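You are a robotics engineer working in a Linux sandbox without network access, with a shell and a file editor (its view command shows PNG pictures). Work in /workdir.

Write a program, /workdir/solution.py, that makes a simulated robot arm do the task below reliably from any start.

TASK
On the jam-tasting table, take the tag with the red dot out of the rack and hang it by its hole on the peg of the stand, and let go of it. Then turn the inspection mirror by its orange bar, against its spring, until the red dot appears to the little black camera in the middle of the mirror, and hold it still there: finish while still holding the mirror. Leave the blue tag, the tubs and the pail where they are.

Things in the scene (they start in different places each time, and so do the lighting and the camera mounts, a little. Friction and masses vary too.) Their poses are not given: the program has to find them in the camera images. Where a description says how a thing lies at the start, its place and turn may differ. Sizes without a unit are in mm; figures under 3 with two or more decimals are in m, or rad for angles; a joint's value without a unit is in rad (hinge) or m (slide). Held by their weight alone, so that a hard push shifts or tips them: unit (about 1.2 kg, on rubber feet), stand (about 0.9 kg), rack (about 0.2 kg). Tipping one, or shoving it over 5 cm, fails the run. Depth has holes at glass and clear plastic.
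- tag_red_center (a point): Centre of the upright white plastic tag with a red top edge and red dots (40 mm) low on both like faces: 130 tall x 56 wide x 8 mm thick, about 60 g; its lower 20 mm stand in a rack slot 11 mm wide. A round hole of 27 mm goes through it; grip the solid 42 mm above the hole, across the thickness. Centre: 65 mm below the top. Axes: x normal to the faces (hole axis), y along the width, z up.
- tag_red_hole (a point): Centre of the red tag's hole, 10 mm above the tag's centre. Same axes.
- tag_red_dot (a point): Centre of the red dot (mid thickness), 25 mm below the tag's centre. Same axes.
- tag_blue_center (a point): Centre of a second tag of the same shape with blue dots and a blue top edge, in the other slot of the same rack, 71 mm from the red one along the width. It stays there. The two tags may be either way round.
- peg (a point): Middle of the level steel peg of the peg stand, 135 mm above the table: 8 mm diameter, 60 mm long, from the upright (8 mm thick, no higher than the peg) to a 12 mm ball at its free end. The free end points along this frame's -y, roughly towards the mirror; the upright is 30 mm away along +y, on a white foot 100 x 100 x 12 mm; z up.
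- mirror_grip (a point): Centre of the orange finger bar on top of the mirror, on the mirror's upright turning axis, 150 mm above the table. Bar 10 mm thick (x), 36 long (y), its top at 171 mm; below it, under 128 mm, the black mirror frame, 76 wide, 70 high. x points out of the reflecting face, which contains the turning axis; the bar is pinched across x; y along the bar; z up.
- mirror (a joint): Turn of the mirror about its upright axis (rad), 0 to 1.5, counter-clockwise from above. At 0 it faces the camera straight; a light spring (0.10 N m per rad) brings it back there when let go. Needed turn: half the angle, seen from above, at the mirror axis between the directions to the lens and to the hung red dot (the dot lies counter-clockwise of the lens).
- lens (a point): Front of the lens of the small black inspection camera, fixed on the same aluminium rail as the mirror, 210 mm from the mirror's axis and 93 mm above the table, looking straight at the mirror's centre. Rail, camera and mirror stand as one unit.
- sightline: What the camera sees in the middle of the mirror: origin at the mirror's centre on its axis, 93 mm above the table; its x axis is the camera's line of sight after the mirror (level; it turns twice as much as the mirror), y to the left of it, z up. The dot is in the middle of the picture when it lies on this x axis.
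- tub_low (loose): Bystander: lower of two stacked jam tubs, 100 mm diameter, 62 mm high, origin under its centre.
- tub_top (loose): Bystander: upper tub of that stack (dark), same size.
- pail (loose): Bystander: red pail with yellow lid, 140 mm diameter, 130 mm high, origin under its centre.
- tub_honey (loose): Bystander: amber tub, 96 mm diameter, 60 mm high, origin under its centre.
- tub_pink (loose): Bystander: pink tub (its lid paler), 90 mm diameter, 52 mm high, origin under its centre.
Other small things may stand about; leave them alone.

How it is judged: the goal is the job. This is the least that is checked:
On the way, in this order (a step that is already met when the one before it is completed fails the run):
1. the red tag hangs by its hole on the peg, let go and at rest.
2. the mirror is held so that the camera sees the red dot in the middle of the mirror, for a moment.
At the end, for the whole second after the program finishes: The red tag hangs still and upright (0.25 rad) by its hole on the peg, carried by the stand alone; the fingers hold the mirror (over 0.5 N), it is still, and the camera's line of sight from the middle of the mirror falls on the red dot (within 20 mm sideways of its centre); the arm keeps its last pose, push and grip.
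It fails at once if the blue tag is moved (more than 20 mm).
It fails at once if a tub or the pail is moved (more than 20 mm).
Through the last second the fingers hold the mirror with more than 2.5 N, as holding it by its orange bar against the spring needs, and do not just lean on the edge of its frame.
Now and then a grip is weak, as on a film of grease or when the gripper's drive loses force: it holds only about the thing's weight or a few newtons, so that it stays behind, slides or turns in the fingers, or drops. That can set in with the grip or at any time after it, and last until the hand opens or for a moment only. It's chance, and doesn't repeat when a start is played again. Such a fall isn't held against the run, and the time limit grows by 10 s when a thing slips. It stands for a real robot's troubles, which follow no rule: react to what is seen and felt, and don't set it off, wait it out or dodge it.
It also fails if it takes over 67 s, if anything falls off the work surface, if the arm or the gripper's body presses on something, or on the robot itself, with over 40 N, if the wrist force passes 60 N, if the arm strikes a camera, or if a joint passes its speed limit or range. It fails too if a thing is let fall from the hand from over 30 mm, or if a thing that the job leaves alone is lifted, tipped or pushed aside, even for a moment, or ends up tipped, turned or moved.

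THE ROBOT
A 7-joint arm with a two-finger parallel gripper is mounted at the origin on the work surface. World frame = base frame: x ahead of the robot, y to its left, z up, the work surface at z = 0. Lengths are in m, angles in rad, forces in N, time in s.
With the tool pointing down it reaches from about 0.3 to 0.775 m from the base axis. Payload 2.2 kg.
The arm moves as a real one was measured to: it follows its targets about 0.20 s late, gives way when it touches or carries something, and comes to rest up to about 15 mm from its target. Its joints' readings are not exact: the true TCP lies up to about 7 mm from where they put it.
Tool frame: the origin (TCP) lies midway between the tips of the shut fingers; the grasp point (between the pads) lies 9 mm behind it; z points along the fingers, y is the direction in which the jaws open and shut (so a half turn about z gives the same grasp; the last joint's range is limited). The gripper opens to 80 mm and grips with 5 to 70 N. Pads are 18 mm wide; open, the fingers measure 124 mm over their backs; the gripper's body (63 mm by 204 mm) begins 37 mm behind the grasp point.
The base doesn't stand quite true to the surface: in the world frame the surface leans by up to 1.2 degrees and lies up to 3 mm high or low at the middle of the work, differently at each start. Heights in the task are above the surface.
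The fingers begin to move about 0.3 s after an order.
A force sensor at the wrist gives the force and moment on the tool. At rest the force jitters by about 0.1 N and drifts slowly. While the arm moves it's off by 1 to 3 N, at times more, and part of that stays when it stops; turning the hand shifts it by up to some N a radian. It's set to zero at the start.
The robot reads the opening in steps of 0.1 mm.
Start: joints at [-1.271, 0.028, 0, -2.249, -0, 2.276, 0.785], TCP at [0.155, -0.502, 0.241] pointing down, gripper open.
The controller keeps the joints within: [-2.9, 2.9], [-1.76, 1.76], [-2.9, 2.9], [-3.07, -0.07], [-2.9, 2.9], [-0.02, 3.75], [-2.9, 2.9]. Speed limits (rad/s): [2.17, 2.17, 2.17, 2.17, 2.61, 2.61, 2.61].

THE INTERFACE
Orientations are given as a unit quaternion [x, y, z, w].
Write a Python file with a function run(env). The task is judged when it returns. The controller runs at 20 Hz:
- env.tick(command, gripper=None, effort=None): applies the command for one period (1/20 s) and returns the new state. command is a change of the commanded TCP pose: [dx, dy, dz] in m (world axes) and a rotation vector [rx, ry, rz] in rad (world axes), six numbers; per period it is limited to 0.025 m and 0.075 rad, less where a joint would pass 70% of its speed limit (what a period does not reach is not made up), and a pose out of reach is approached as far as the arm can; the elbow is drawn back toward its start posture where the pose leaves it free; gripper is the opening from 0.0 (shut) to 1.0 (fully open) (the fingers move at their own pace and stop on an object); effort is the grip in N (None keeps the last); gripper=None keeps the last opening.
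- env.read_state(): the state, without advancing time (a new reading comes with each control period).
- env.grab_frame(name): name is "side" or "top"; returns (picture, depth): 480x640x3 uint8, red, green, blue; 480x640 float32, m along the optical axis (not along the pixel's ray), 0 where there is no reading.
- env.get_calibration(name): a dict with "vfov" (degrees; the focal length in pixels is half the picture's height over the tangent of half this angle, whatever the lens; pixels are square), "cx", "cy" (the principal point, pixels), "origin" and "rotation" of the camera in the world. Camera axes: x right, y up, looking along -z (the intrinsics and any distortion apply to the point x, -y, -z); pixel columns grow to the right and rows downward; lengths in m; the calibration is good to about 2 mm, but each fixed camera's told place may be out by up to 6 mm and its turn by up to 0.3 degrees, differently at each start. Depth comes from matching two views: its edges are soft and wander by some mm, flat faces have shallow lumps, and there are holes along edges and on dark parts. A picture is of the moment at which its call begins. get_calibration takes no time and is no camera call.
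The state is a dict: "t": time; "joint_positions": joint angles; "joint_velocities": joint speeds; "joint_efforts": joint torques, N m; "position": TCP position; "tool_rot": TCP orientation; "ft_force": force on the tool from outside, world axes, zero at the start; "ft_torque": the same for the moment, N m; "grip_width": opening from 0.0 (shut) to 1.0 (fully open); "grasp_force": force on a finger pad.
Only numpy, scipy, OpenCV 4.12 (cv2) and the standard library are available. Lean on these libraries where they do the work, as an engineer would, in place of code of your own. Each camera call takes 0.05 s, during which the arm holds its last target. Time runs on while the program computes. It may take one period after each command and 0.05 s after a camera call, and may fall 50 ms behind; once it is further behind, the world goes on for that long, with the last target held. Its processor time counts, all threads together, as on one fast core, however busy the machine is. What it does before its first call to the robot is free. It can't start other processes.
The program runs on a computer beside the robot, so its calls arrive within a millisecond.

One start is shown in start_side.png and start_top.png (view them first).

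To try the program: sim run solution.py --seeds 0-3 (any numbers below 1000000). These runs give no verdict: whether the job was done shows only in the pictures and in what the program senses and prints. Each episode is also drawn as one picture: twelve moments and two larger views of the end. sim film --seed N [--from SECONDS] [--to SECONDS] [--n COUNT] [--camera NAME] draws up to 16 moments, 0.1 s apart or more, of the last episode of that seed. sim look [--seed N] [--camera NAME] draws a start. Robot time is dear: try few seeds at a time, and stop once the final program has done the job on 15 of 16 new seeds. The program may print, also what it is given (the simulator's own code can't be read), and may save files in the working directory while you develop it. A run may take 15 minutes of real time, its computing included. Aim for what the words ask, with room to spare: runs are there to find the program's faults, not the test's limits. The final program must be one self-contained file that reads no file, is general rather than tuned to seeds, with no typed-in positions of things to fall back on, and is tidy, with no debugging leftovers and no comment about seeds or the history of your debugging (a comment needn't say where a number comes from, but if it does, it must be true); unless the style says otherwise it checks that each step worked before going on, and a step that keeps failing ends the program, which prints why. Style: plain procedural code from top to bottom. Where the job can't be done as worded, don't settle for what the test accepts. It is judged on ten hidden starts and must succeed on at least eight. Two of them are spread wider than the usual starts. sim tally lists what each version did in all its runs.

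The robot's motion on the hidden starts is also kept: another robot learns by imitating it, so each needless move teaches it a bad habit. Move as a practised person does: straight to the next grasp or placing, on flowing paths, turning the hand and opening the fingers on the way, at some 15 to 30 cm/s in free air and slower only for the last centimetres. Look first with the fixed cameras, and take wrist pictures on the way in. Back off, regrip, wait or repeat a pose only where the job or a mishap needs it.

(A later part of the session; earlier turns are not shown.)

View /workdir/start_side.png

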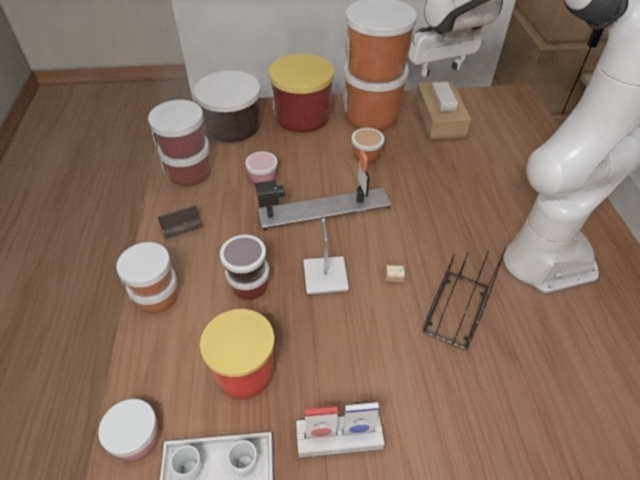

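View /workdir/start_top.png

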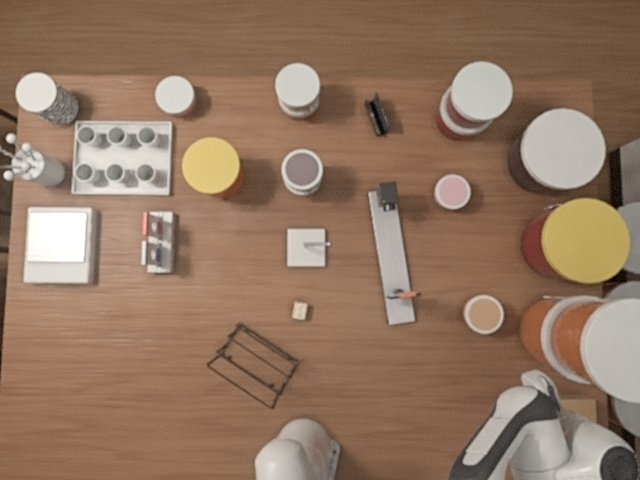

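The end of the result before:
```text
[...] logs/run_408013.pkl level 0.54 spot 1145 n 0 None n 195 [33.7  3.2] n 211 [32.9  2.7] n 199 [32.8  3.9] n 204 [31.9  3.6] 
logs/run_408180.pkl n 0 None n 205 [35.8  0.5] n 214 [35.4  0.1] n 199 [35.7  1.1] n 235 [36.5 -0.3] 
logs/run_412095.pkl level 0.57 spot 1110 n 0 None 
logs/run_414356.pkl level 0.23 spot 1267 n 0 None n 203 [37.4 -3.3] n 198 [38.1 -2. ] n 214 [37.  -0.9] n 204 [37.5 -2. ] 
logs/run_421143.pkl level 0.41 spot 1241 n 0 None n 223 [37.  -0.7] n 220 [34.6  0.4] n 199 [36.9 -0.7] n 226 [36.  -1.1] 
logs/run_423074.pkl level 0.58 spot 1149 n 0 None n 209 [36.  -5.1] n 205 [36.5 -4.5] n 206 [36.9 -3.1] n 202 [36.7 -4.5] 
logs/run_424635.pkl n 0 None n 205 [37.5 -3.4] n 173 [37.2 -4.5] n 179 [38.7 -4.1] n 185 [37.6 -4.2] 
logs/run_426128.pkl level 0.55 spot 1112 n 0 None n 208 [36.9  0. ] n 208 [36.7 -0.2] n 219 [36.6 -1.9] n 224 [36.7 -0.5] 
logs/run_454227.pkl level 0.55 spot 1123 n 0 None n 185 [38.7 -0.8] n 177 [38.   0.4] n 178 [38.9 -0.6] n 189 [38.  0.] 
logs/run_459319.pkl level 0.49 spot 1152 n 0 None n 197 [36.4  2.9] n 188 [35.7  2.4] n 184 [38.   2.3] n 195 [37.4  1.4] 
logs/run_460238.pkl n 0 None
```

```bash
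cd /workdir && cat solution.py
```

```bash
cd /workdir && cat dev/v20.py; cat dev/v18.py; ls logs | tail -30; sim tally | tail -5
```

```text
"""Hang the red tag on the peg, then turn the mirror until its camera sees the red dot.

All places are in the table frame: the world frame levelled so that the table is z = 0.
A hand pose is (x, y, z, yaw, pitch, lean) of the TCP, all angles zero when pointing down:
pitch tips the line of the jaws, lean turns the hand about that line.
"""
from types import SimpleNamespace

import cv2
import numpy as np
from scipy import ndimage
from scipy.optimize import least_squares
from scipy.spatial.transform import Rotation

cv2.setNumThreads(1)

UP = np.array([0.0, 0.0, 1.0])
DOWNWARD = Rotation.from_rotvec([np.pi, 0, 0])
PIVOT = np.array([0.5, 0.0, 0.0])   # the table frame is levelled about this point

# Sizes of the things (m).
FOOT = (0.100, 0.100, 0.012)
RAIL = (0.356, 0.070, 0.012)
AXIS_ON_RAIL = -0.099               # mirror axis, from the middle of the rail
PEG_HEIGHT = 0.135
BALL_OUT, HANG_OUT = 0.062, 0.034   # from the upright to the ball, and to where the tag is hung
TAG_WIDTH, TAG_THICK = 0.056, 0.008
TAG_TOP = 0.134                     # standing in the rack
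TOP_TO_HOLE, HOLE_TO_DOT, DOT_TO_END = 0.055, 0.035, 0.040
DOT_RADIUS = 0.020
HOLE_PLAY = 0.0095                  # the hole's radius less the peg's
BAR_THICK, BAR_TOP = 0.010, 0.171

# The arm: modified DH rows (a, d, quarter turns), and its servo as fitted to recorded motion.
LINKS = [(0, 0.333, 0), (0, 0, -1), (0, 0.316, 1), (0.0825, 0, 1),
         (-0.0825, 0.384, -1), (0, 0, 1), (0.088, 0, 1)]
JOINT_STIFFNESS = np.diag([48, 32, 63, 25, 36, 23, 11])
JOINT_DAMPING = np.diag([5.9, 8.1, 7.9, 6.2, 4.1, 2.2, 1.4])
JOINT_FRICTION = np.array([0.77, 1.13, 0.42, 0.80, 1.14, 0.58, 0.41])
TOOL_STIFFNESS = np.diag([360, 360, 360, 14, 14, 14])
TOOL_DAMPING = np.diag([34, 34, 34, 2, 2, 2])
FLANGE = 0.112        # where the tool's stiffness acts, behind the TCP
YAW_EXCESS = 0.0085   # of the hand's read yaw over its true one, measured at the mirror's stop
WRIST_CAP = np.array([0.002, 0.0025, -0.291])   # dark disc on the wrist, from the TCP
CAP_RADIUS, CAP_SLANT, CAP_DOME = 0.0332, 0.2, 0.0035   # its rim lies CAP_DOME below its middle
DT = 0.05
BLEND = np.hanning(12)[1:-1] / np.hanning(12).sum()   # rounds the corners of a path

FAST, NEAR, SLOW = 0.28, 0.14, 0.055   # m/s
TURN_RATE = 0.9                        # rad/s
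GRIP_DEPTH = 0.029                     # fingertips below the top of the tag or bar
JAWS_READY, JAWS_MAX = 0.040, 0.080
GRIP_FORCE = 40.0
CARRY_HEIGHT = 0.168                   # of the tag's lower end, clear of peg, tags and tubs
CARRY_RISE = CARRY_HEIGHT + HOLE_TO_DOT + DOT_TO_END - PEG_HEIGHT   # of its hole over the peg
TRIES = 4


class Failed(Exception):
    """A step cannot be done."""


# ---------------------------------------------------------------- geometry

def wrap(angle, period=2 * np.pi):
    return (angle + period / 2) % period - period / 2


def heading(yaw):
    return np.array([np.cos(yaw), np.sin(yaw), 0.0])


def turn(yaw):
    return Rotation.from_rotvec(yaw * UP).as_matrix()


def on_table(place):
    return np.array([place[0], place[1], 0.0])


def bearing(vector):
    return np.arctan2(vector[1], vector[0])


def attitude(pose):
    return Rotation.from_euler("ZXY", pose[3:]) * DOWNWARD


def angles_of(rotation):
    return (rotation * DOWNWARD.inv()).as_euler("ZXY")


def shifted(pose, step):
    return pose + np.r_[step, 0, 0, 0]


# ---------------------------------------------------------------- cameras

def make_camera(env, name):
    cal = env.get_calibration(name)
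    focal = 240 / np.tan(np.radians(cal["vfov"]) / 2)
    v, u = np.mgrid[:480, :640].astype(np.float32)
    rays = np.dstack([(u - cal["cx"]) / focal, (cal["cy"] - v) / focal, -np.ones_like(u)])
    return SimpleNamespace(name=name, focal=focal, centre=np.array([cal["cx"], cal["cy"]]),
                           rays=np.float32(rays), origin=np.array(cal["origin"]),
                           axes=Rotation.from_quat(cal["rotation"]).as_matrix())


def move_camera(cam, rotation, source, target):
    """Correct a camera's mount so that what it saw at source it now sees at target."""
    cam.origin = rotation @ (cam.origin - source) + target
    cam.axes = rotation @ cam.axes


def grab(env, cam, count=1):
    """A view: the mean picture and depth of some frames."""
    pictures, depths = zip(*[env.grab_frame(cam.name) for _ in range(count)])
    readings = sum(np.float32(d > 0) for d in depths)
    depth = sum(depths) / np.where(readings > 0, readings, np.float32(np.nan))
    return SimpleNamespace(cam=cam, rgb=sum(np.float32(p) for p in pictures) / count, depth=depth)


def cloud(view):
    cam = view.cam
    return cv2.transform(cam.rays * view.depth[..., None], np.c_[cam.axes, cam.origin])


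def sample(image, cam, points):
    """The image's values where a 2-D array of points appears; NaN outside the picture."""
    local = (points - cam.origin) @ cam.axes
    pixels = cam.centre + cam.focal * local[..., :2] / local[..., 2:] * [-1, 1]
    return cv2.remap(image, np.float32(pixels), None, cv2.INTER_LINEAR, borderValue=[np.nan] * 3)


def redness(rgb):
    red, green, blue = np.moveaxis(rgb, -1, 0)
    return np.nan_to_num((red - green - 1.5 * abs(green - blue)) / (red + 10))


def blobs(points, mask, bridge):
    """The points of each patch of the mask, gaps of `bridge` pixels being closed."""
    joined = cv2.dilate(np.uint8(mask), np.ones((bridge, bridge)))
    _, labels, boxes, _ = cv2.connectedComponentsWithStats(joined)
    for label, (x, y, w, h, area) in enumerate(boxes):
        if label and area > 50 + bridge ** 2:
            box = np.s_[y:y + h, x:x + w]
            yield points[box][(labels[box] == label) & mask[box]]


def rectangle(points):
    """Place (x, y, yaw), length and width of the tightest rectangle around the points."""
    (x, y), sides, degrees = cv2.minAreaRect(np.float32(points[:, :2] * 1000))
    yaw = np.radians(degrees + 90 * (sides[1] > sides[0]))
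    return np.array([x / 1000, y / 1000, yaw]), max(sides) / 1000, min(sides) / 1000


# ---------------------------------------------------------------- finding the things

def fit_table(view):
    """Rotation and middle point of the table as one camera sees it."""
    p = cloud(view)[::4, ::4].reshape(-1, 3) - PIVOT
    p = p[(abs(p) < [0.35, 0.55, 0.03]).all(1)]
    terms = np.c_[p[:, :2], np.ones(len(p))]
    keep = np.ones(len(p), bool)
    for tolerance in (0.010, 0.006, 0.004, 0.004):
        plane = np.linalg.lstsq(terms[keep], p[keep, 2], rcond=None)[0]
        keep = abs(terms @ plane - p[:, 2]) < tolerance
    return Rotation.from_rotvec([plane[1], -plane[0], 0]), PIVOT + plane[2] * UP


def find_stand_and_rail(view):
    """Rough places of the stand's foot (yaw along the peg) and the rail (yaw to the lens)."""
    points = cloud(view)
    height = points[..., 2]
    high = points[(height > 0.105) & (height < 0.18)]
    paleness = view.rgb[..., 2] / (view.rgb[..., 0] + 1)
    pale = paleness > 1.2 * np.median(paleness[abs(height) < 0.004])
    plates = np.uint8(pale & (height > 0.005) & (height < 0.02))
    plates = cv2.morphologyEx(cv2.medianBlur(plates, 3), cv2.MORPH_OPEN, np.ones((5, 5)))
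    stands, rails = [], []
    for blob in blobs(points, (plates > 0) & np.isfinite(height), 9):
        place, length, width = rectangle(blob)
        if abs(length - FOOT[0]) < 0.02 and abs(width - FOOT[1]) < 0.03:
            for yaw in place[2] + np.arange(4) * np.pi / 2:
                p = (high - on_table(place)) @ turn(yaw)
                peg = (abs(p - [0.04, 0, 0.125]) < [0.025, 0.012, 0.025]).all(1)
                stands.append((peg.sum(), [*place[:2], wrap(yaw)]))
        elif length > 0.15 and abs(width - RAIL[1]) < 0.025:
            p = (high - on_table(place)) @ turn(place[2])
            bar = (abs(p - [0, 0, 0.165]) < [length / 2 + 0.05, 0.03, 0.02]).all(1)
            if bar.any():
                along = np.median(p[bar, 0])
                shift = along + np.sign(along) * AXIS_ON_RAIL
                middle = on_table(place) + shift * heading(place[2])
                rails.append((len(blob), [*middle[:2], wrap(place[2] + np.pi * (along > 0))]))
    if not stands or max(stands)[0] < 3:
        raise Failed("the peg stand is not to be seen")
    if not rails:
        raise Failed("the mirror's rail is not to be seen")
    return np.array(max(stands)[1]), np.array(max(rails)[1])


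def fit_plate(view, place, size):
    """Refine the place of a pale plate from the edges of its top face."""
    along, half = np.linspace(-0.42, 0.42, 24), np.full(24, 0.5)
    rim = np.r_[np.c_[half, along], np.c_[-half, along], np.c_[along, half], np.c_[along, -half]]
    rim = np.c_[rim * size[:2], np.full(len(rim), size[2])]
    outward = np.repeat([[1, 0, 0], [-1, 0, 0], [0, 1, 0], [0, -1, 0]], 24, axis=0)
    blue, height = view.rgb[..., 2].copy(), cloud(view)[..., 2].copy()

    def outline(q):
        return on_table(q) + rim @ turn(q[2]).T

    for reach in (0.030, 0.012, 0.005):
        points, normals = outline(place), outward @ turn(place[2]).T
        steps = np.arange(-reach, reach, 0.0005)
        probes = points[:, None] + steps[:, None] * normals[:, None]
        profile = sample(blue, view.cam, probes)
        drop = np.nan_to_num(-ndimage.gaussian_filter1d(profile, 2.5, order=1, mode="nearest"))
        weight = np.maximum(drop - 0.7 * drop.max(1, keepdims=True), 0) + 1e-9
        weight *= abs(steps - steps[drop.argmax(1), None]) < 0.003
        edge = points + normals * (weight @ steps / weight.sum(1))[:, None]
        # Leave out faint and hidden edges, and those that merge with the plate's own side.
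        to_camera = view.cam.origin - on_table(place)
        use = (drop.max(1) > 1.5) & ~(sample(height, view.cam, probes) > 0.03).any(1)
        use &= normals @ to_camera < 0.3 * to_camera[2]
        start = place

        def misfit(q):
            return 1000 * np.r_[((outline(q) - edge) * normals).sum(1)[use], 0.02 * (q - start)]

        fit = least_squares(misfit, start, loss="cauchy", f_scale=120 * reach,
                            x_scale="jac", ftol=1e-3)
        place = fit.x
    return place if np.sum(abs(fit.fun) < 1.5) > 24 else None


def find_racked_tag(views):
    """Place (x, y, yaw along its width) of the red tag standing in the rack, or None."""
    clouds = [cloud(view) for view in views]
    points, height = clouds[0], clouds[0][..., 2]
    tall = np.uint8(height > 0.112)
    bulky = cv2.morphologyEx(tall, cv2.MORPH_CLOSE, np.ones((3, 3)))
    bulky = cv2.dilate(cv2.erode(bulky, np.ones((13, 13))), np.ones((19, 19)))
    x, z = np.meshgrid(np.linspace(-0.018, 0.018, 10), np.linspace(0.03, TAG_TOP, 40))
    face = np.dstack([x, 0 * x, z])

    def red_share(probes):
        share = 0
        for view, seen in zip(views, clouds):
            there = np.linalg.norm(sample(seen, view.cam, probes) - probes, axis=2) < 0.03
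            share += np.mean(there & (redness(sample(view.rgb, view.cam, probes)) > 0.25))
        return share

    found = []
    for blob in blobs(points, (tall > bulky) & (height < 0.15), 13):
        row, length, width = rectangle(blob)
        if 0.04 < length < 0.15 and width < 0.035:
            for end in (-1, 1):
                foot = on_table(row) + end * (length / 2 - 0.026) * heading(row[2])
                found.append((red_share(foot + face @ turn(row[2]).T), [*foot[:2], row[2]]))
    if not found or max(found)[0] < 0.05:
        return None
    rough = np.array(max(found)[1])

    # The red top edge gives a finer place than depth does.
    x, y = np.meshgrid(np.arange(-0.038, 0.0385, 0.001), np.arange(-0.014, 0.0145, 0.001))
    patch = on_table(rough) + np.dstack([x, y, 0 * x + TAG_TOP - 0.003]) @ turn(rough[2]).T
    places = []
    for view in views:
        red = redness(sample(view.rgb, view.cam, patch))
        labels, _ = ndimage.label(red > max(0.22, 0.55 * red.max()))
        edge = labels == np.bincount(labels.ravel(), labels.ravel() > 0).argmax()
        if labels.any() and 0.048 < np.ptp(x[edge]) < 0.064 and y[edge].std() < 0.005:
            line = cv2.fitLine(np.float32(patch[edge][:, :2]), cv2.DIST_L2, 0, 0, 0).ravel()
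            places.append([*line[2:], rough[2] + wrap(bearing(line) - rough[2], np.pi)])
    return np.mean(places, axis=0) if places else rough


def survey(env):
    """Level both cameras on the table, make them agree, and find the things."""
    cams = [make_camera(env, name) for name in ("top", "side")]
    views = [grab(env, cam, 2) for cam in cams]
    slopes, middles = zip(*[fit_table(view) for view in views])
    for cam, slope, middle in zip(cams, slopes, middles):
        move_camera(cam, slope.inv().as_matrix(), middle, PIVOT)

    stand, rail = find_stand_and_rail(views[0])
    stands = [fit_plate(view, stand, FOOT) for view in views]
    rail = fit_plate(views[0], rail, RAIL)
    if rail is None or any(place is None for place in stands):
        raise Failed("the edges of the stand or the rail cannot be made out")
    expected = rail + (stands[1] - stands[0]) * [1, 1, 0]
    from_side = fit_plate(views[1], expected, RAIL)
    agrees = from_side is not None and (abs(from_side - expected) < [0.01, 0.01, 0.025]).all()
    rails = [rail, from_side if agrees else expected]
    stand, rail = np.mean(stands, axis=0), np.mean(rails, axis=0)
    for cam, own_stand, own_rail in zip(cams, stands, rails):
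        skew = wrap(bearing(rail - stand) - bearing(own_rail - own_stand)) + rail[2] - own_rail[2]
        move_camera(cam, turn(skew / 2), on_table(own_stand), on_table(stand))

    # Room for the tag to come down between the ball and whatever stands in front of it.
    p = (cloud(views[0]).reshape(-1, 3) - on_table(stand)) @ turn(stand[2])
    ahead = p[(p[:, 0] > BALL_OUT + 0.014) & (abs(p[:, 1]) < 0.034) & (p[:, 2] > 0.05), 0]
    room = np.sort(np.r_[ahead, [1.0] * 4])[3] - BALL_OUT - 0.006

    return SimpleNamespace(
        top=cams[0], side=cams[1], slope=Rotation.concatenate(slopes).mean(),
        middle=np.mean(middles, axis=0), tag=find_racked_tag(views),
        peg_root=on_table(stand) + PEG_HEIGHT * UP, peg_yaw=stand[2],
        entry_out=BALL_OUT + 0.006 + np.clip(room / 2, 0.009, 0.016),
        axis=on_table(rail) + AXIS_ON_RAIL * heading(rail[2]), rail_yaw=rail[2])


def find_tag(view, dot, axes, swing=0.6, visible=0.03):
    """Measure the red tag, expected with its dot and axes (normal, width, up) near those given.

    Its sides are in sight up to `visible` above the dot. Returns the dot's centre and the
    axes, turned about the normal by at most `swing`; None if the dot is not there.
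    """
    cam, points = view.cam, cloud(view)
    normal = axes[:, 0] * np.sign(axes[:, 0] @ (cam.origin - dot))
    span = round(1000 * visible) + 40
    grid = np.arange(-span, span + 1) / 1000
    flat = np.dstack(np.meshgrid(grid, grid))
    face = dot + normal * TAG_THICK / 2 + flat @ axes[:, 1:].T

    # Depth on the red pixels tells where the face lies; their outline tells where the dot is.
< truncated lines 329-560 >
...e


def nearest_yaw(arm, yaw, place, onward=0.0, period=np.pi):
    """Of the hand yaws that give the same grasp, the nearest that the last joint can reach."""
    def cost(option):
        last_joint = bearing(place) + np.pi / 4 - np.array([option, option + onward])
        return abs(option - arm.goal[3]) + 20 * max(abs(last_joint).max() - 2.55, 0)

    return min(wrap(yaw, period) + period * np.arange(-1, 2), key=cost)


def travel(arm, pose):
    """Cross the table to the pose, bowing out around the robot's base."""
    start = arm.goal
    middle = on_table(start + pose) / 2
    short = min(0.40, np.hypot(*start[:2]), np.hypot(*pose[:2])) - np.linalg.norm(middle)
    bow = heading(bearing(middle)) * max(short, 0)
    for share in (0.25, 0.5, 0.75, 1.0) if short > 0 else (1.0,):
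        move(arm, shifted(start + share * (pose - start), bow * 4 * share * (1 - share)), FAST)


def rise_to(arm, height, speed=NEAR, stop=None):
    return move(arm, shifted(arm.goal, max(height - arm.goal[2], 0) * UP), speed, stop)


def gripping(arm, thickness):
    return abs(arm.width - thickness) < 0.0015 and arm.state["grasp_force"] > GRIP_FORCE / 4


def close_on(arm, thickness):
    """Shut the fingers; True if they have a firm hold on something of that thickness."""
    arm.jaws = 0.0
    for _ in range(24):
        tick(arm)
        if gripping(arm, thickness):
            return True
    return False


def open_to(arm, width):
    """Open the fingers, and return once they are well clear of what they held."""
    clear = min(arm.width + 0.012, width - 0.002)
    arm.jaws = width
    for _ in range(30):
        tick(arm)
        if arm.width > clear:
            break


def reach_down(arm, grasp):
    """Bring the open fingers down astride an upright edge. False if they hit something."""
    arm.jaws = JAWS_READY
    if np.linalg.norm((grasp - arm.goal)[:2]) > 0.02:
        travel(arm, shifted(grasp, (GRIP_DEPTH + 0.06) * UP))
    move(arm, shifted(grasp, (GRIP_DEPTH + 0.01) * UP), NEAR)
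    sight_wrist(arm)
    return feel_to(arm, grasp, 1.4 * SLOW, 7.0, near=0.005)


# ---------------------------------------------------------------- the tag

def make_grip(arm, hole, axes):
    """How the tag sits in the hand: its hole and axes in the tool frame, and the jaws' width."""
    inward = arm.rotation.inv()
    return SimpleNamespace(hole=inward.apply(hole - arm.position), axes=inward.as_matrix() @ axes,
                           width=arm.width, by_faces=arm.width < TAG_WIDTH / 2)


def pick_from_rack(arm, place):
    """Grip the standing tag and lift it clear of the rack. Returns the grip, or None."""
    top = on_table(place) + TAG_TOP * UP
    grasp = np.r_[top - GRIP_DEPTH * UP, nearest_yaw(arm, place[2], top), 0, 0]
    for _ in range(TRIES):
        if not reach_down(arm, grasp):
            return None
        if not close_on(arm, TAG_THICK):
            print("No firm hold on the tag; gripping again.")
            open_to(arm, JAWS_READY)
            if not close_on(arm, TAG_THICK):
                return None
        hole = arm.position + (GRIP_DEPTH - TOP_TO_HOLE) * UP
        grip = make_grip(arm, hole, turn(grasp[3] + np.pi / 2))
        rise_to(arm, grasp[2] + 0.02, 1.6 * SLOW)
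        if rise_to(arm, CARRY_HEIGHT + grasp[2], 0.8 * FAST, lambda: dropped(arm, grip)):
            return grip
        if arm.position[2] > TAG_TOP + 0.04:
            return None
        print("The tag stayed in its slot; gripping again.")
        open_to(arm, JAWS_READY)
    return None


def crowding(obstacles, tip, tool, jaws):
    """How many obstacle points the hand would meet on its way down to this grasp."""
    boxes = [(0.023, [0.015, jaws / 2 + 0.028, 0.023]), (0.078, [0.036, 0.110, 0.038]),
             (0.210, [0.065, 0.065, 0.100])]   # fingers, body, wrist: distance back, half sizes
    near = obstacles[np.linalg.norm(obstacles - tip, axis=1) < 0.35]
    p = (near - tip - np.arange(0, 0.16, 0.015)[:, None, None] * UP) @ tool
    inside = [(abs(p + [0, 0, back]) < half).all(2) for back, half in boxes]
    return np.any(inside, axis=(0, 1)).sum()


def pick_from_table(arm, dot, axes, points):
    """Grip the fallen tag and lift it. Returns the grip, or None.

    Lying flat it is taken by its sides, standing on a long edge by its faces. The hand leans
    over its top end, so that it leans less when the tag is held upright.
    """
    normal, width, along = axes.T
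    flat = abs(normal[2]) > abs(width[2])
    jaw_line, upward = (width, normal) if flat else (normal, width)
    upward = upward * np.sign(upward[2])
    span, jaws = (TAG_WIDTH, JAWS_MAX) if flat else (TAG_THICK, JAWS_READY)
    own = (abs((points - dot) @ axes - [0, 0, 0.025]) < [0.016, 0.038, 0.075]).all(1)
    obstacles = points[~own & (points[:, 2] > 0.01) & (points[:, 2] < 0.2)]
    for lean, above_dot in [(a, b) for a in (0.65, 0.5, 0.35) for b in (0.070, 0.062, 0.078)]:
        fingers = -np.cos(lean) * upward - np.sin(lean) * along
        tool = np.c_[np.cross(jaw_line, fingers), jaw_line, fingers]
        tip = dot + above_dot * along + (0.0 if flat else 0.002) * upward
        if upward[2] > 0.8 and crowding(obstacles, tip, tool, jaws) < 4:
            break
    else:
        raise Failed("the fallen tag lies where the hand cannot get at it")
    grasps = [np.r_[tip, angles_of(Rotation.from_matrix(tool * [flip, flip, 1]))]
              for flip in (1, -1)]
    yaw = nearest_yaw(arm, grasps[0][3], tip)
    grasp = min(grasps, key=lambda pose: abs(wrap(pose[3] - yaw)))
    grasp[3] = yaw

    arm.jaws = jaws
    travel(arm, np.r_[tip[:2], 0.22, grasp[3:]])
    move(arm, np.r_[tip[:2], 0.19, grasp[3:]], NEAR)
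    if not feel_to(arm, shifted(grasp, 0.025 * UP), NEAR, 6.0, near=0.02):
        return None
    if not feel_to(arm, grasp, 0.6 * SLOW, 3.0, along=UP):   # the fingertips touch the table
        move(arm, shifted(arm.goal, 0.001 * UP), SLOW)
    if not close_on(arm, span):
        return None
    grip = make_grip(arm, dot + HOLE_TO_DOT * along, axes)
    rise_to(arm, arm.goal[2] + 0.02, 1.6 * SLOW)
    lifted = rise_to(arm, CARRY_HEIGHT + 0.1, 0.8 * FAST, lambda: dropped(arm, grip))
    return grip if lifted else None


def dropped(arm, grip):
    return arm.width < grip.width - 0.004


def hanging_pose(arm, grip, out, rise=0.0):
    """The hand pose that holds the tag upright, its hole `out` along the peg and `rise` above."""
    scene = arm.scene
    hole = scene.peg_root + out * heading(scene.peg_yaw) + rise * UP
    options = []
    for facing in (scene.peg_yaw, scene.peg_yaw + np.pi):
        rotation = Rotation.from_matrix(turn(facing) @ grip.axes.T)
        angles = angles_of(rotation)
        angles[0] = nearest_yaw(arm, angles[0], hole, period=2 * np.pi)
        # A leaning hand must keep off the stand, and should not stretch the arm.
        wrist = -rotation.apply(UP)
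        awkward = max(-wrist @ heading(scene.peg_yaw), wrist @ heading(bearing(hole))) > 0.45
        options.append((abs(angles[0] - arm.goal[3]) + 10 * awkward,
                        np.r_[hole - rotation.apply(grip.hole), angles]))
    return min(options, key=lambda option: option[0])[1]


def carry_to_peg(arm, grip):
    """Carry the tag over the stand and measure on the way how it sits in the hand."""
    scene, out = arm.scene, heading(arm.scene.peg_yaw)
    shown = hanging_pose(arm, grip, scene.entry_out, CARRY_RISE)
    if grip.by_faces:
        # The hand's body would hide the dot, so the tag trails behind, tipped to the camera.
        shown = shifted(shown, -0.06 * out)
        sight = scene.side.origin - shown[:3] + 0.06 * UP
        tip = np.arctan2(sight[2], -sight @ out) - 0.6
        shown[4] += tip * np.sign(heading(shown[3] + np.pi / 2) @ -out)
    way = on_table(shown - arm.goal)
    slow_part = way * min(0.05 / np.linalg.norm(way), 0.5)
    for pose, speed in ((shifted(shown, -slow_part), FAST), (shown, NEAR)):
        if not move(arm, pose, speed, lambda: dropped(arm, grip)):
            return False
    for _ in range(TRIES):
        view, position, rotation = look(arm, scene.side)
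        axes = rotation.as_matrix() @ grip.axes
        seen = find_tag(view, position + rotation.apply(grip.hole) - HOLE_TO_DOT * axes[:, 2], axes)
        if seen:
            dot, axes = seen
            measured = make_grip(arm, dot + HOLE_TO_DOT * axes[:, 2], axes)
            grip.hole = measured.hole
            # A turn of less than 0.05 rad in the fingers is within the error of measuring it.
            if measured.axes[:, 2] @ grip.axes[:, 2] < np.cos(0.05):
                grip.axes = measured.axes
            return True
        settle(arm)
        if dropped(arm, grip):
            return False
    raise Failed("the tag in the hand cannot be made out")


def hang_tag(arm, grip):
    """Thread the tag on the peg and let go. False if it has left the fingers before that."""
    entry = arm.scene.entry_out
    for _ in range(TRIES):
        if not carry_to_peg(arm, grip):
            return False
        move(arm, hanging_pose(arm, grip, entry, CARRY_RISE), 0.8 * NEAR)
        move(arm, hanging_pose(arm, grip, entry, CARRY_RISE - 0.02), 0.7 * NEAR)
        if dropped(arm, grip):
            return False
        facing, threaded = hanging_pose(arm, grip, entry), hanging_pose(arm, grip, HANG_OUT)
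        if feel_to(arm, facing, NEAR, 4.5, near=0.004):
            if feel_to(arm, threaded, SLOW, 2.5, near=0.008):
                # Lower the tag until the peg is felt to take its weight.
                below = shifted(threaded, -(HOLE_PLAY + 0.007) * UP)
                if not feel_to(arm, below, 0.02, 1.0, along=UP):
                    open_to(arm, JAWS_READY if grip.by_faces else JAWS_MAX)
                    return True
                move(arm, threaded, SLOW)
            if dropped(arm, grip):
                return False
            move(arm, facing, SLOW)
            settle(arm, 0.004)
        print("The hole missed the peg; looking again.")
        rise_to(arm, hanging_pose(arm, grip, entry, CARRY_RISE)[2])
    raise Failed("the tag will not go on the peg")


def hanging_tag(arm):
    """How far out along the peg the tag hangs and how far aside its upper part is; or None.

    Nothing but a hanging tag stands just above the peg, so depth alone tells, even in glare.
    """
    scene = arm.scene
    points = cloud(look(arm, scene.side)[0]).reshape(-1, 3)
    p = (points - scene.peg_root) @ turn(scene.peg_yaw)
    upper_part = p[(abs(p - [BALL_OUT / 2, 0, 0.028]) < [0.036, 0.045, 0.012]).all(1)]
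    if len(upper_part) < 60:
        return None
    return np.median(upper_part[:, 0]) + TAG_THICK / 2, upper_part[:, 1].mean()


def pick_up_again(arm):
    """After a mishap, find the tag and pick it up. Returns the grip, or None."""
    views = [grab(arm.env, cam, 3) for cam in (arm.scene.top, arm.scene.side)]
    place = find_racked_tag(views)
    if place is not None:
        return pick_from_rack(arm, place)
    found = [(abs(seen[1][:, 0] @ view.cam.axes[:, 2]), seen)
             for view in views if (seen := find_fallen_tag(view))]
    if not found:
        raise Failed("the red tag is lost from sight")
    seen = max(found, key=lambda option: option[0])[1]   # from the camera that faces it best
    return pick_from_table(arm, *seen, cloud(views[0]).reshape(-1, 3))


# ---------------------------------------------------------------- the mirror

def needed_turn(scene, out):
    """The mirror's turn that shows the lens a dot hanging `out` along the peg."""
    dot = scene.peg_root + out * heading(scene.peg_yaw)
    return wrap(bearing(dot - scene.axis) - scene.rail_yaw) / 2


def bar_grasp(arm):
    scene = arm.scene
    place = scene.axis + (BAR_TOP - GRIP_DEPTH) * UP
    yaw = nearest_yaw(arm, scene.rail_yaw + np.pi / 2, place, needed_turn(scene, HANG_OUT))
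    return np.r_[place, yaw, 0, 0]


def resting_tag(arm, hanging):
    """Watch the tag until it hangs as it did at the look before."""
    for _ in range(30):
        before, hanging = hanging, hanging_tag(arm)
        if hanging is None:
            raise Failed("the tag no longer hangs on the peg")
        if abs(hanging[1] - before[1]) < 0.004:
            return hanging
        pause(arm, 4)
    raise Failed("the tag keeps swinging")


def holds_mirror(arm):
    """Let the turn finish; True once the bar has been held firmly at the goal for a while."""
    steady = 0
    for _ in range(50):
        tick(arm)
        on_aim = abs(twist(arm.goal, arm.position, arm.rotation)[5]) < 0.005
        # A bar that lay askew between the pads would keep them further apart.
        square = gripping(arm, BAR_THICK) and arm.width < BAR_THICK
        steady = steady + 1 if on_aim and square else 0
        if steady == 7:
            return True
    return False


def aim_mirror(arm, hanging):
    """Grip the bar, turn the mirror to the dot and make sure that it is held there."""
    grasp = bar_grasp(arm)
    for _ in range(TRIES):
        if not reach_down(arm, grasp):
            print("The fingers hit the mirror; coming down again.")
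            continue
        if close_on(arm, BAR_THICK):
            halt(arm)   # stay where the bar has drawn the hand
            start = np.r_[arm.goal[:3], grasp[3:]]
            hanging = resting_tag(arm, hanging)
            aimed = start + [0, 0, 0, needed_turn(arm.scene, hanging[0]), 0, 0]
            move(arm, aimed, NEAR)
            if holds_mirror(arm):
                return
            move(arm, start, NEAR)
            settle(arm)
        print("No firm hold on the mirror; gripping again.")
        open_to(arm, JAWS_READY)
    raise Failed("the mirror cannot be held on the dot")


# ---------------------------------------------------------------- the job

def run(env):
    try:
        scene = survey(env)
        if scene.tag is None:
            raise Failed("the red tag is not to be seen in the rack")
        arm = make_arm(env, scene)
        for attempt in range(TRIES):
            grip = pick_up_again(arm) if attempt else pick_from_rack(arm, scene.tag)
            if not (grip and hang_tag(arm, grip)):
                print("The tag is not in the hand; looking for it.")
                open_to(arm, JAWS_MAX if arm.width > JAWS_READY else JAWS_READY)

            # Above the mirror the arm is also out of the cameras' way to rack and stand.
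            rise_to(arm, max(arm.goal[2] + 0.05, 0.21))
            arm.jaws = JAWS_READY
            travel(arm, shifted(bar_grasp(arm), (GRIP_DEPTH + 0.06) * UP))
            hanging = hanging_tag(arm)
            if hanging is None:
                settle(arm, 0.005)
                hanging = hanging_tag(arm)
            if hanging is not None:
                break
        else:
            raise Failed("the tag could not be hung")
        aim_mirror(arm, hanging)
        print("The tag hangs on the peg and the mirror is held on its dot.")
    except Failed as why:
        print("Gave up:", why)
```

```text
import sys; sys.path[:0]=['dev','.']
from v10 import *
src=open('solution.py').read().replace("    if level < 0.2 or","    print('level %.2f spot %d'%(level,spot.sum()),end=' ')\n    if level < 0.2 or").replace("    if len(upper_part) < 60","    print('n',len(upper_part),end=' ')\n    if len(upper_part) < 60")
M={}; exec(src,M); O=[]
for fn in sys.argv[1:]:
  d,e,sc=loadrun(fn); print(fn,end=' ')
  F=[f for f in d['frames'][4:] if f[0]=='side' and f[1]['t']>6]; f=F[0]; e.read_state=lambda:f[1]; arm=make_arm(e,sc); v=view_of(e,sc,f)
  if arm.width<.01:
    axes = arm.rotation.apply([[0, 1, 0], [1, 0, 0], [0, 0, -1]]).T; s=M['find_tag'](v,arm.position-.061*axes[:,2],axes)
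  for f in [d['frames'][2]]+[f for f in F if f[1]['t']>13][-4:]:
    e.d['side']=[f[2]]; r=M['hanging_tag'](make_arm(e,sc)); print(r and np.array(r)*1000,end=' ')
  print()
import sys; sys.path[:0]=['dev','.']
from v10 import *
O=[]
for fn in sys.argv[1:]:
  d,e,sc=loadrun(fn); F=d['frames']; k=[i for i in range(4,len(F)-5) if [f[0] for f in F[i:i+6]]==['top']*3+['side']*3][0]
  e.d['top']=[f[2] for f in F[k:k+3]]; e.d['side']=[f[2] for f in F[k+3:k+6]]
  for cam in (sc.top,sc.side):
    v=grab(e,cam,3); t=time.process_time(); s=find_fallen_tag(v); print(fn,cam.name,s and (s[0]*1000,s[1].T.ravel()*100),time.process_time()-t)
    if s: O.append(draw(v,s))
    if s:
      S.travel=lambda *a:1/0; c=S.__dict__.setdefault('c0',S.crowding); S.crowding=lambda *a:(print(c(*a),end=' '),c(*a))[1]; e.read_state=lambda:F[k][1]
      try: pick_from_table(make_arm(e,sc),*s,cloud(grab(e,sc.top,3)).reshape(-1,3))
      except Exception as x: print(x)
cv2.imwrite('pics/a.png',np.hstack(O))
exp1_390222.pkl
run_390222.pkl
run_402195.pkl
run_404390.pkl
run_408013.pkl
run_408180.pkl
run_412095.pkl
run_414356.pkl
run_421143.pkl
run_423074.pkl
run_424635.pkl
run_426128.pkl
run_454227.pkl
run_459319.pkl
run_460238.pkl
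version 17, dev/f_drop8.py: 1 runs, on seeds 6; peak wrist force 2 N, highest fall 152 mm, largest shift of a thing to be left alone 2 mm
version 18, dev/f_drop14.py: 1 runs, on seeds 2; peak wrist force 2 N, highest fall 118 mm, largest shift of a thing to be left alone 1 mm
version 19, solution.py: 16 runs, on seeds 200-215; peak wrist force 10 N, highest fall 0 mm, largest shift of a thing to be left alone 4 mm
version 20, dev/run.py: 1 runs, on seeds 214; peak wrist force 3 N, highest fall 0 mm, largest shift of a thing to be left alone 0 mm
The program as it stands hasn't run.
```

```bash
cd /workdir && sed -n 312,565p solution.py
```

```text
        axis=on_table(rail) + AXIS_ON_RAIL * heading(rail[2]), rail_yaw=rail[2])


def find_tag(view, dot, axes, swing=0.6, visible=0.03):
    """Measure the red tag, expected with its dot and axes (normal, width, up) near those given.

    Its sides are in sight up to `visible` above the dot. Returns the dot's centre and the
    axes, turned about the normal by at most `swing`; None if the dot is not there.
    """
    cam, points = view.cam, cloud(view)
    normal = axes[:, 0] * np.sign(axes[:, 0] @ (cam.origin - dot))
    span = round(1000 * visible) + 40
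    grid = np.arange(-span, span + 1) / 1000
    flat = np.dstack(np.meshgrid(grid, grid))
    face = dot + normal * TAG_THICK / 2 + flat @ axes[:, 1:].T

    # Depth on the red pixels tells where the face lies; their outline tells where the dot is.
    off = (sample(points, cam, face) - face) @ normal
    red = (redness(sample(view.rgb, cam, face)) > 0.2) & (abs(off) < 0.02)
    if red.sum() < 400:
        return None
    face += np.median(off[red]) * normal
    off = (sample(points, cam, face) - face) @ normal
    rgb = np.nan_to_num(sample(view.rgb, cam, face))
    red = redness(rgb) * ~(abs(off) > 0.012)
    radius = np.hypot(*np.mgrid[-24:25, -24:25]) / 1000
    disc = np.float32(radius < DOT_RADIUS)
    match = cv2.filter2D(np.float32(red), -1, disc - (radius < 0.0245) * (1 - disc))
    centre = flat.reshape(-1, 2)[match.argmax()]
    apart = np.linalg.norm(flat - centre, axis=2)
    level = np.median(red[apart < 0.015])
    spot = (red > level / 2) & (apart < DOT_RADIUS + 0.004)
    if level < 0.2 or spot.sum() < 700:
        return None
    centre = cv2.minEnclosingCircle(np.float32(flat[spot] * 1000))[0]
    centre = np.array(centre) / 1000

    # Turn the outline about the dot until its sides and lower end run along edges in the view.
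    run, across = np.linspace(-0.036, visible, 30), np.linspace(-0.024, 0.024, 30)
    rim = np.array([TAG_WIDTH / 2 + 1j * run, -TAG_WIDTH / 2 + 1j * run, across - 1j * DOT_TO_END])
    outward = np.array([[1], [-1], [-1j]])
    rolls = np.arange(-swing, swing, 0.01)
    layers = np.float32(np.dstack([rgb / 150, abs(off) < 0.005]))

    def ring(margin):
        z = np.outer(np.exp(1j * rolls), rim + margin * outward)
        z = 1000 * (z + complex(*centre)) + span * (1 + 1j)
        values = cv2.remap(layers, np.float32(z.real), np.float32(z.imag), cv2.INTER_LINEAR)
        return values.reshape(len(rolls), 3, -1, 4)

    rings = np.array([ring(margin) for margin in np.arange(-0.004, 0.0045, 0.001)])
    colour = np.linalg.norm((rings[2:] - rings[:-2])[..., :3], axis=4)
    colour = np.minimum(colour, 0.3).sum(3).max(0).sum(1)
    depth = (ring(-0.005) - ring(0.007))[..., 3].sum((1, 2))
    roll = rolls[(4 * colour + 0.3 * depth).argmax()]
    dot = face[span, span] - normal * TAG_THICK / 2 + axes[:, 1:] @ centre
    return dot, axes @ Rotation.from_rotvec([roll, 0, 0]).as_matrix()


def find_fallen_tag(view):
    """Dot and axes of the red tag where it lies on the table, or None."""
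    points = cloud(view)
    low = (points[..., 2] > 0.002) & (points[..., 2] < 0.07)
    for face in blobs(points, low & (redness(view.rgb) > 0.25), 1):
        dot = face.mean(0)
        spread = np.linalg.svd(face - dot, compute_uv=False) / np.sqrt(len(face))
        if not 0.007 < spread[1] < spread[0] < 0.014:
            continue
        # The plane is fitted to the dot first, then to the whole face.
        for _ in range(3):
            _, _, (along, _, normal) = np.linalg.svd(face - face.mean(0), full_matrices=False)
            normal = normal * np.sign(normal @ (view.cam.origin - dot))
            axes = np.c_[normal, np.cross(along, normal), along]
            seen = find_tag(view, dot, axes, np.pi, 0.08)
            if seen is None:
                break
            dot, p = seen[0], (points[low] - seen[0]) @ seen[1]
            on_face = (abs(p - [TAG_THICK / 2, 0, 0.025]) < [0.015, 0.021, 0.057]).all(1)
            face = points[low][on_face & (np.hypot(p[:, 1], p[:, 2] - HOLE_TO_DOT) > 0.02)]
            if len(face) < 100:
                break
        else:
            return seen
    return None


# ---------------------------------------------------------------- moving the arm

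def make_arm(env, scene):
    """The arm's state; `eye` is what the cameras add to its own readings."""
    arm = SimpleNamespace(env=env, scene=scene, eye=np.zeros(3), eye_goal=np.zeros(3),
                          drift=np.zeros(6), extra=np.zeros(6), step=np.zeros(6),
                          forces=[], jaws=JAWS_MAX)
    sense(arm, env.read_state())
    restart_path(arm, np.r_[arm.position, angles_of(arm.rotation)])
    return arm


def restart_path(arm, pose):
    arm.goal, arm.goals, arm.sent = pose, [pose] * len(BLEND), [pose] * 5


def sense(arm, state):
    """Take in a state; the pose is put in the table frame and corrected by the cameras."""
    level = arm.scene.slope.inv()
    arm.state = state
    arm.position = level.apply(state["position"] - arm.scene.middle) + PIVOT + arm.eye
    read = level * Rotation.from_quat(state["tool_rot"])
    arm.rotation = Rotation.from_rotvec(-YAW_EXCESS * UP) * read
    arm.forces = arm.forces[-3:] + [np.array(state["ft_force"])]
    arm.width = state["grip_width"] * JAWS_MAX


def jacobian(state, behind_tcp=0.0):
    link, axes, origins = np.eye(4), [], []
    for (a, d, quarters), q in zip(LINKS, state["joint_positions"]):
        ca, sa, c, s = 1 - abs(quarters), quarters, np.cos(q), np.sin(q)
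        link = link @ [[c, -s, 0, a], [s * ca, c * ca, -sa, -sa * d],
                       [s * sa, c * sa, ca, ca * d], [0, 0, 0, 1]]
        axes.append(link[:3, 2])
        origins.append(link[:3, 3])
    point = state["position"] - behind_tcp * axes[-1]
    return np.c_[np.cross(axes, point - np.array(origins)), axes].T


def twist(pose, position, rotation):
    """Shift and rotation vector that lead from a position and rotation to the pose."""
    return np.r_[pose[:3] - position, (attitude(pose) * rotation.inv()).as_rotvec()]


def servo_lead(state, velocity, error):
    """How far the target must run ahead of the hand to overcome the joints' friction and drag."""
    jac, flange = jacobian(state), jacobian(state, FLANGE)
    inverse = np.linalg.pinv(jac)
    speeds = inverse @ velocity + (np.eye(7) - inverse @ jac) @ state["joint_velocities"]
    torque = 0.8 * JOINT_FRICTION * np.tanh((speeds + 8 * inverse @ error) / 0.02)
    torque += (JOINT_DAMPING + flange.T @ TOOL_DAMPING @ flange) @ speeds
    return jac @ np.linalg.solve(JOINT_STIFFNESS + flange.T @ TOOL_STIFFNESS @ flange, torque)


def tick(arm):
    """One period: follow the smoothed goal, some two and a half periods behind."""
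    arm.goals = arm.goals[1:] + [arm.goal]
    pose, last = BLEND @ arm.goals, arm.sent[-1]
    step = twist(pose, last[:3], attitude(last))
    error = twist(np.mean(arm.sent[:4], axis=0), arm.position, arm.rotation)
    calm = 1 / (1 + (np.linalg.norm(step * [1, 1, 1, 0.3, 0.3, 0.3]) / DT / 0.1) ** 2)
    arm.drift = np.clip(arm.drift + 0.1 * calm * error, -0.06, 0.06)
    extra = arm.drift + 0.25 * error + servo_lead(arm.state, step / DT, error) - 0.06 * step / DT
    extra[:3] += 0.007 * (step - arm.step)[:3] / DT ** 2
    extra = arm.extra + np.clip(extra - arm.extra, -0.01, 0.01)
    eye_step = 0.25 * (arm.eye_goal - arm.eye)
    command = step + extra - arm.extra - np.r_[eye_step, 0, 0, 0]
    arm.sent, arm.step, arm.extra = arm.sent[1:] + [pose], step, extra
    arm.eye = arm.eye + eye_step
    command = arm.scene.slope.apply(command.reshape(2, 3)).ravel()
    sense(arm, arm.env.tick(command, gripper=arm.jaws / JAWS_MAX, effort=GRIP_FORCE))


def halt(arm):
    """Drop the rest of the path and stay where the hand is."""
    here = np.r_[arm.position, np.mean(arm.sent[:4], axis=0)[3:]]
    arm.extra = arm.extra + twist(arm.sent[-1], here[:3], attitude(here))
    arm.step = np.zeros(6)
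    restart_path(arm, here)


def move(arm, pose, speed, stop=None):
    """Lead the goal straight to the pose; the next move blends in. False if stopped."""
    start, change = arm.goal, pose - arm.goal
    seconds = max(np.linalg.norm(change[:3]) / speed, np.linalg.norm(change[3:]) / TURN_RATE)
    for share in np.linspace(0, 1, max(round(seconds / DT), 1) + 1)[1:]:
        arm.goal = start + share * change
        tick(arm)
        if stop and stop():
            return False
    return True


def pause(arm, periods):
    for _ in range(periods):
        tick(arm)


def settle(arm, near=0.002, square=0.02, stop=None):
    """Wait until the hand has arrived, for two seconds at most. False if stopped."""
    for _ in range(40):
        error = twist(arm.goal, arm.position, arm.rotation)
        if np.linalg.norm(error[:3]) < near and np.linalg.norm(error[3:]) < square:
            break
        tick(arm)
        if stop and stop():
            return False
    return True


def feel_to(arm, pose, speed, newtons, near=0.002, along=None):
    """Move to the pose; False if halted by a force of that size, or by shut jaws being prised."""
    before, width = np.mean(arm.forces, axis=0), arm.width

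    def touched():
        change = arm.forces[-1] - before
        prised = arm.jaws == 0 and arm.width > width + 0.0015
        return prised or (np.linalg.norm(change) if along is None else change @ along) > newtons

    if move(arm, pose, speed, touched) and settle(arm, near, stop=touched):
        return True
    halt(arm)
    return False


def look(arm, cam):
    """One view, with the hand's position and rotation at that moment."""
    sense(arm, arm.env.read_state())
    view = grab(arm.env, cam)
    arm.sent = arm.sent[1:] + arm.sent[-1:]
    return view, arm.position, arm.rotation


def sight_wrist(arm):
    """Correct the joints' idea of where the hand is by the dark cap on the wrist."""
    def squareness(cam):
        ray = arm.position + 0.3 * UP - cam.origin
        return -(ray @ cam.axes[:, 2] + ray[2]) / np.linalg.norm(ray)

    cam = max(arm.scene.top, arm.scene.side, key=squareness)
    view, position, rotation = look(arm, cam)
    wrist = rotation.as_matrix() @ turn(np.pi / 4 - arm.state["joint_positions"][6])
    cap = position + wrist @ WRIST_CAP
    axes = wrist @ Rotation.from_rotvec([0, -CAP_SLANT, 0]).as_matrix()
    radii, angles = np.arange(0.002, 0.056, 0.0005), np.linspace(0, 2 * np.pi, 48, endpoint=False)
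    spokes = np.c_[np.cos(angles), np.sin(angles)]
    points, grey = cloud(view), view.rgb.mean(2)
    for _ in range(2):
        patch = cap + (spokes[:, None] * radii[:, None]) @ axes[:, :2].T
        off = ((sample(points, cam, patch) - patch) @ axes[:, 2])[:, radii < 0.022]
        if np.mean(abs(off) < 0.02) < 0.7:
            return
        rise = (np.nanmedian(off) + CAP_DOME) * axes[:, 2]
        profile = sample(grey, cam, patch + rise)
        step = np.nan_to_num(ndimage.gaussian_filter1d(profile, 2, order=1)) * (radii > 0.022)
        rim = spokes * radii[(step - 0.04 * radii * 1000).argmax(1), None]
        fit = least_squares(lambda q: 1000 * (np.linalg.norm(rim - q[:2], axis=1) - q[2]),
                            [0, 0, CAP_RADIUS], loss="cauchy", x_scale=0.001, ftol=1e-3)
        cap = cap + rise + axes[:, :2] @ fit.x[:2]
    eye = arm.eye + cap - position - wrist @ WRIST_CAP
    is_cap = np.mean(abs(fit.fun) < 2) > 0.5 and abs(fit.x[2] - CAP_RADIUS) < 0.004
    if is_cap and np.linalg.norm(eye) < 0.02:
        arm.eye_goal = eye


def nearest_yaw(arm, yaw, place, onward=0.0, period=np.pi):
    """Of the hand yaws that give the same grasp, the nearest that the last joint can reach."""
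    def cost(option):
```

```bash
cd /workdir && cp solution.py dev/v20_solution.py && python3 dev/v20.py logs/run_* > /tmp/before.txt 2>&1
python3 - <<'E'
s=open('solution.py').read()
s=s.replace("face)) > 0.2) & (abs(off) < 0.02)","face)) > PALE_RED) & (abs(off) < 0.02)").replace("if level < 0.2 or","if level < PALE_RED or")
s=s.replace("DOT_RADIUS = 0.020\n","DOT_RADIUS = 0.020\n",1).replace("BAR_THICK, BAR_TOP = 0.010, 0.171\n","BAR_THICK, BAR_TOP = 0.010, 0.171\n\nPALE_RED = 0.13   # redness that the dot exceeds even in glare\n",1)
open('solution.py','w').write(s)
t=open('dev/v20.py').read().replace("level < 0.2 or","level < PALE_RED or"); open('dev/v20.py','w').write(t)
E
python3 dev/v20.py logs/run_* 2>&1 | cut -c1-150; echo; cut -c1-60 /tmp/before.txt; python3 dev/v18.py logs/run_460238.pkl logs/run_412095.pkl; awk 'length>100' solution.py
```

```text
logs/run_390222.pkl level 0.54 spot 1150 n 0 None n 224 [33.9 -4.8] n 218 [34.2 -4.7] n 204 [35.  -5.8] n 234 [34.7 -5.3] 
logs/run_402195.pkl level 0.32 spot 1183 n 0 None n 199 [37.8  1.5] n 203 [38.3  1.2] n 203 [39.3  1.2] n 197 [39.   1.7] 
logs/run_404390.pkl level 0.55 spot 1074 n 0 None n 203 [37.1  2.9] n 208 [38.1  2.8] n 204 [37.3  3.3] n 201 [37.3  1.7] 
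logs/run_408013.pkl level 0.54 spot 1144 n 0 None n 195 [33.7  3.2] n 211 [32.9  2.7] n 199 [32.8  3.9] n 204 [31.9  3.6] 
logs/run_408180.pkl n 0 None n 205 [35.8  0.5] n 214 [35.4  0.1] n 199 [35.7  1.1] n 235 [36.5 -0.3] 
logs/run_412095.pkl level 0.57 spot 1111 n 0 None 
logs/run_414356.pkl level 0.23 spot 1265 n 0 None n 203 [37.4 -3.3] n 198 [38.1 -2. ] n 214 [37.  -0.9] n 204 [37.5 -2. ] 
logs/run_421143.pkl level 0.41 spot 1247 n 0 None n 223 [37.  -0.7] n 220 [34.6  0.4] n 199 [36.9 -0.7] n 226 [36.  -1.1] 
logs/run_423074.pkl level 0.58 spot 1148 n 0 None n 209 [36.  -5.1] n 205 [36.5 -4.5] n 206 [36.9 -3.1] n 202 [36.7 -4.5] 
logs/run_424635.pkl n 0 None n 205 [37.5 -3.4] n 173 [37.2 -4.5] n 179 [38.7 -4.1] n 185 [37.6 -4.2] 
logs/run_426128.pkl level 0.55 spot 1114 n 0 None n 208 [36.9  0. ] n 208 [36.7 -0.2] n 219 [36.6 -1.9] n 224 [36.7 -0.5] 
logs/run_454227.pkl level 0.55 spot 1122 n 0 None n 185 [38.7 -0.8] n 177 [38.   0.4] n 178 [38.9 -0.6] n 189 [38.  0.] 
logs/run_459319.pkl level 0.49 spot 1154 n 0 None n 197 [36.4  2.9] n 188 [35.7  2.4] n 184 [38.   2.3] n 195 [37.4  1.4] 
logs/run_460238.pkl n 0 None 

logs/run_390222.pkl level 0.54 spot 1149 n 0 None n 224 [33.
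logs/run_402195.pkl level 0.32 spot 1184 n 0 None n 199 [37.
logs/run_404390.pkl level 0.55 spot 1073 n 0 None n 203 [37.
logs/run_408013.pkl level 0.54 spot 1145 n 0 None n 195 [33.
logs/run_408180.pkl n 0 None n 205 [35.8  0.5] n 214 [35.4  
logs/run_412095.pkl level 0.57 spot 1110 n 0 None 
logs/run_414356.pkl level 0.23 spot 1267 n 0 None n 203 [37.
logs/run_421143.pkl level 0.41 spot 1241 n 0 None n 223 [37.
logs/run_423074.pkl level 0.58 spot 1149 n 0 None n 209 [36.
logs/run_424635.pkl n 0 None n 205 [37.5 -3.4] n 173 [37.2 -
logs/run_426128.pkl level 0.55 spot 1112 n 0 None n 208 [36.
logs/run_454227.pkl level 0.55 spot 1123 n 0 None n 185 [38.
logs/run_459319.pkl level 0.49 spot 1152 n 0 None n 197 [36.
logs/run_460238.pkl n 0 None 
logs/run_460238.pkl top (array([565.1, 225. ,   3.8]), array([  3.9,   2. ,  99.9, -99.4,  -9.8,   4. ,   9.8, -99.5,   1.6])) 0.422178873
1460 1463 1466 1426 1451 1425 1379 1345 1384 the fallen tag lies where the hand cannot get at it
logs/run_460238.pkl side (array([564.3, 224.6,   4.1]), array([  2.7,  -2.3,  99.9, -99.7,  -7. ,   2.5,   7. , -99.7,  -2.5])) 0.184766561
1492 1475 1492 1443 1443 1454 1398 1398 1411 the fallen tag lies where the hand cannot get at it
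logs/run_412095.pkl top (array([703.2, 245.9,   2.9]), array([  0.2,  -0.4, 100. , -13.1, -99.1,  -0.4,  99.1, -13.1,  -0.3])) 0.45634932699999986
2726 2670 2758 2375 2207 2516 1803 1591 1985 the fallen tag lies where the hand cannot get at it
logs/run_412095.pkl side (array([702.6, 244. ,   3.3]), array([ -0.8,  -3.6,  99.9, -13. , -99.1,  -3.7,  99.1, -13. ,   0.3])) 0.15882753100000002
2698 2649 2735 2334 2169 2472 1761 1556 1946 the fallen tag lies where the hand cannot get at it
```

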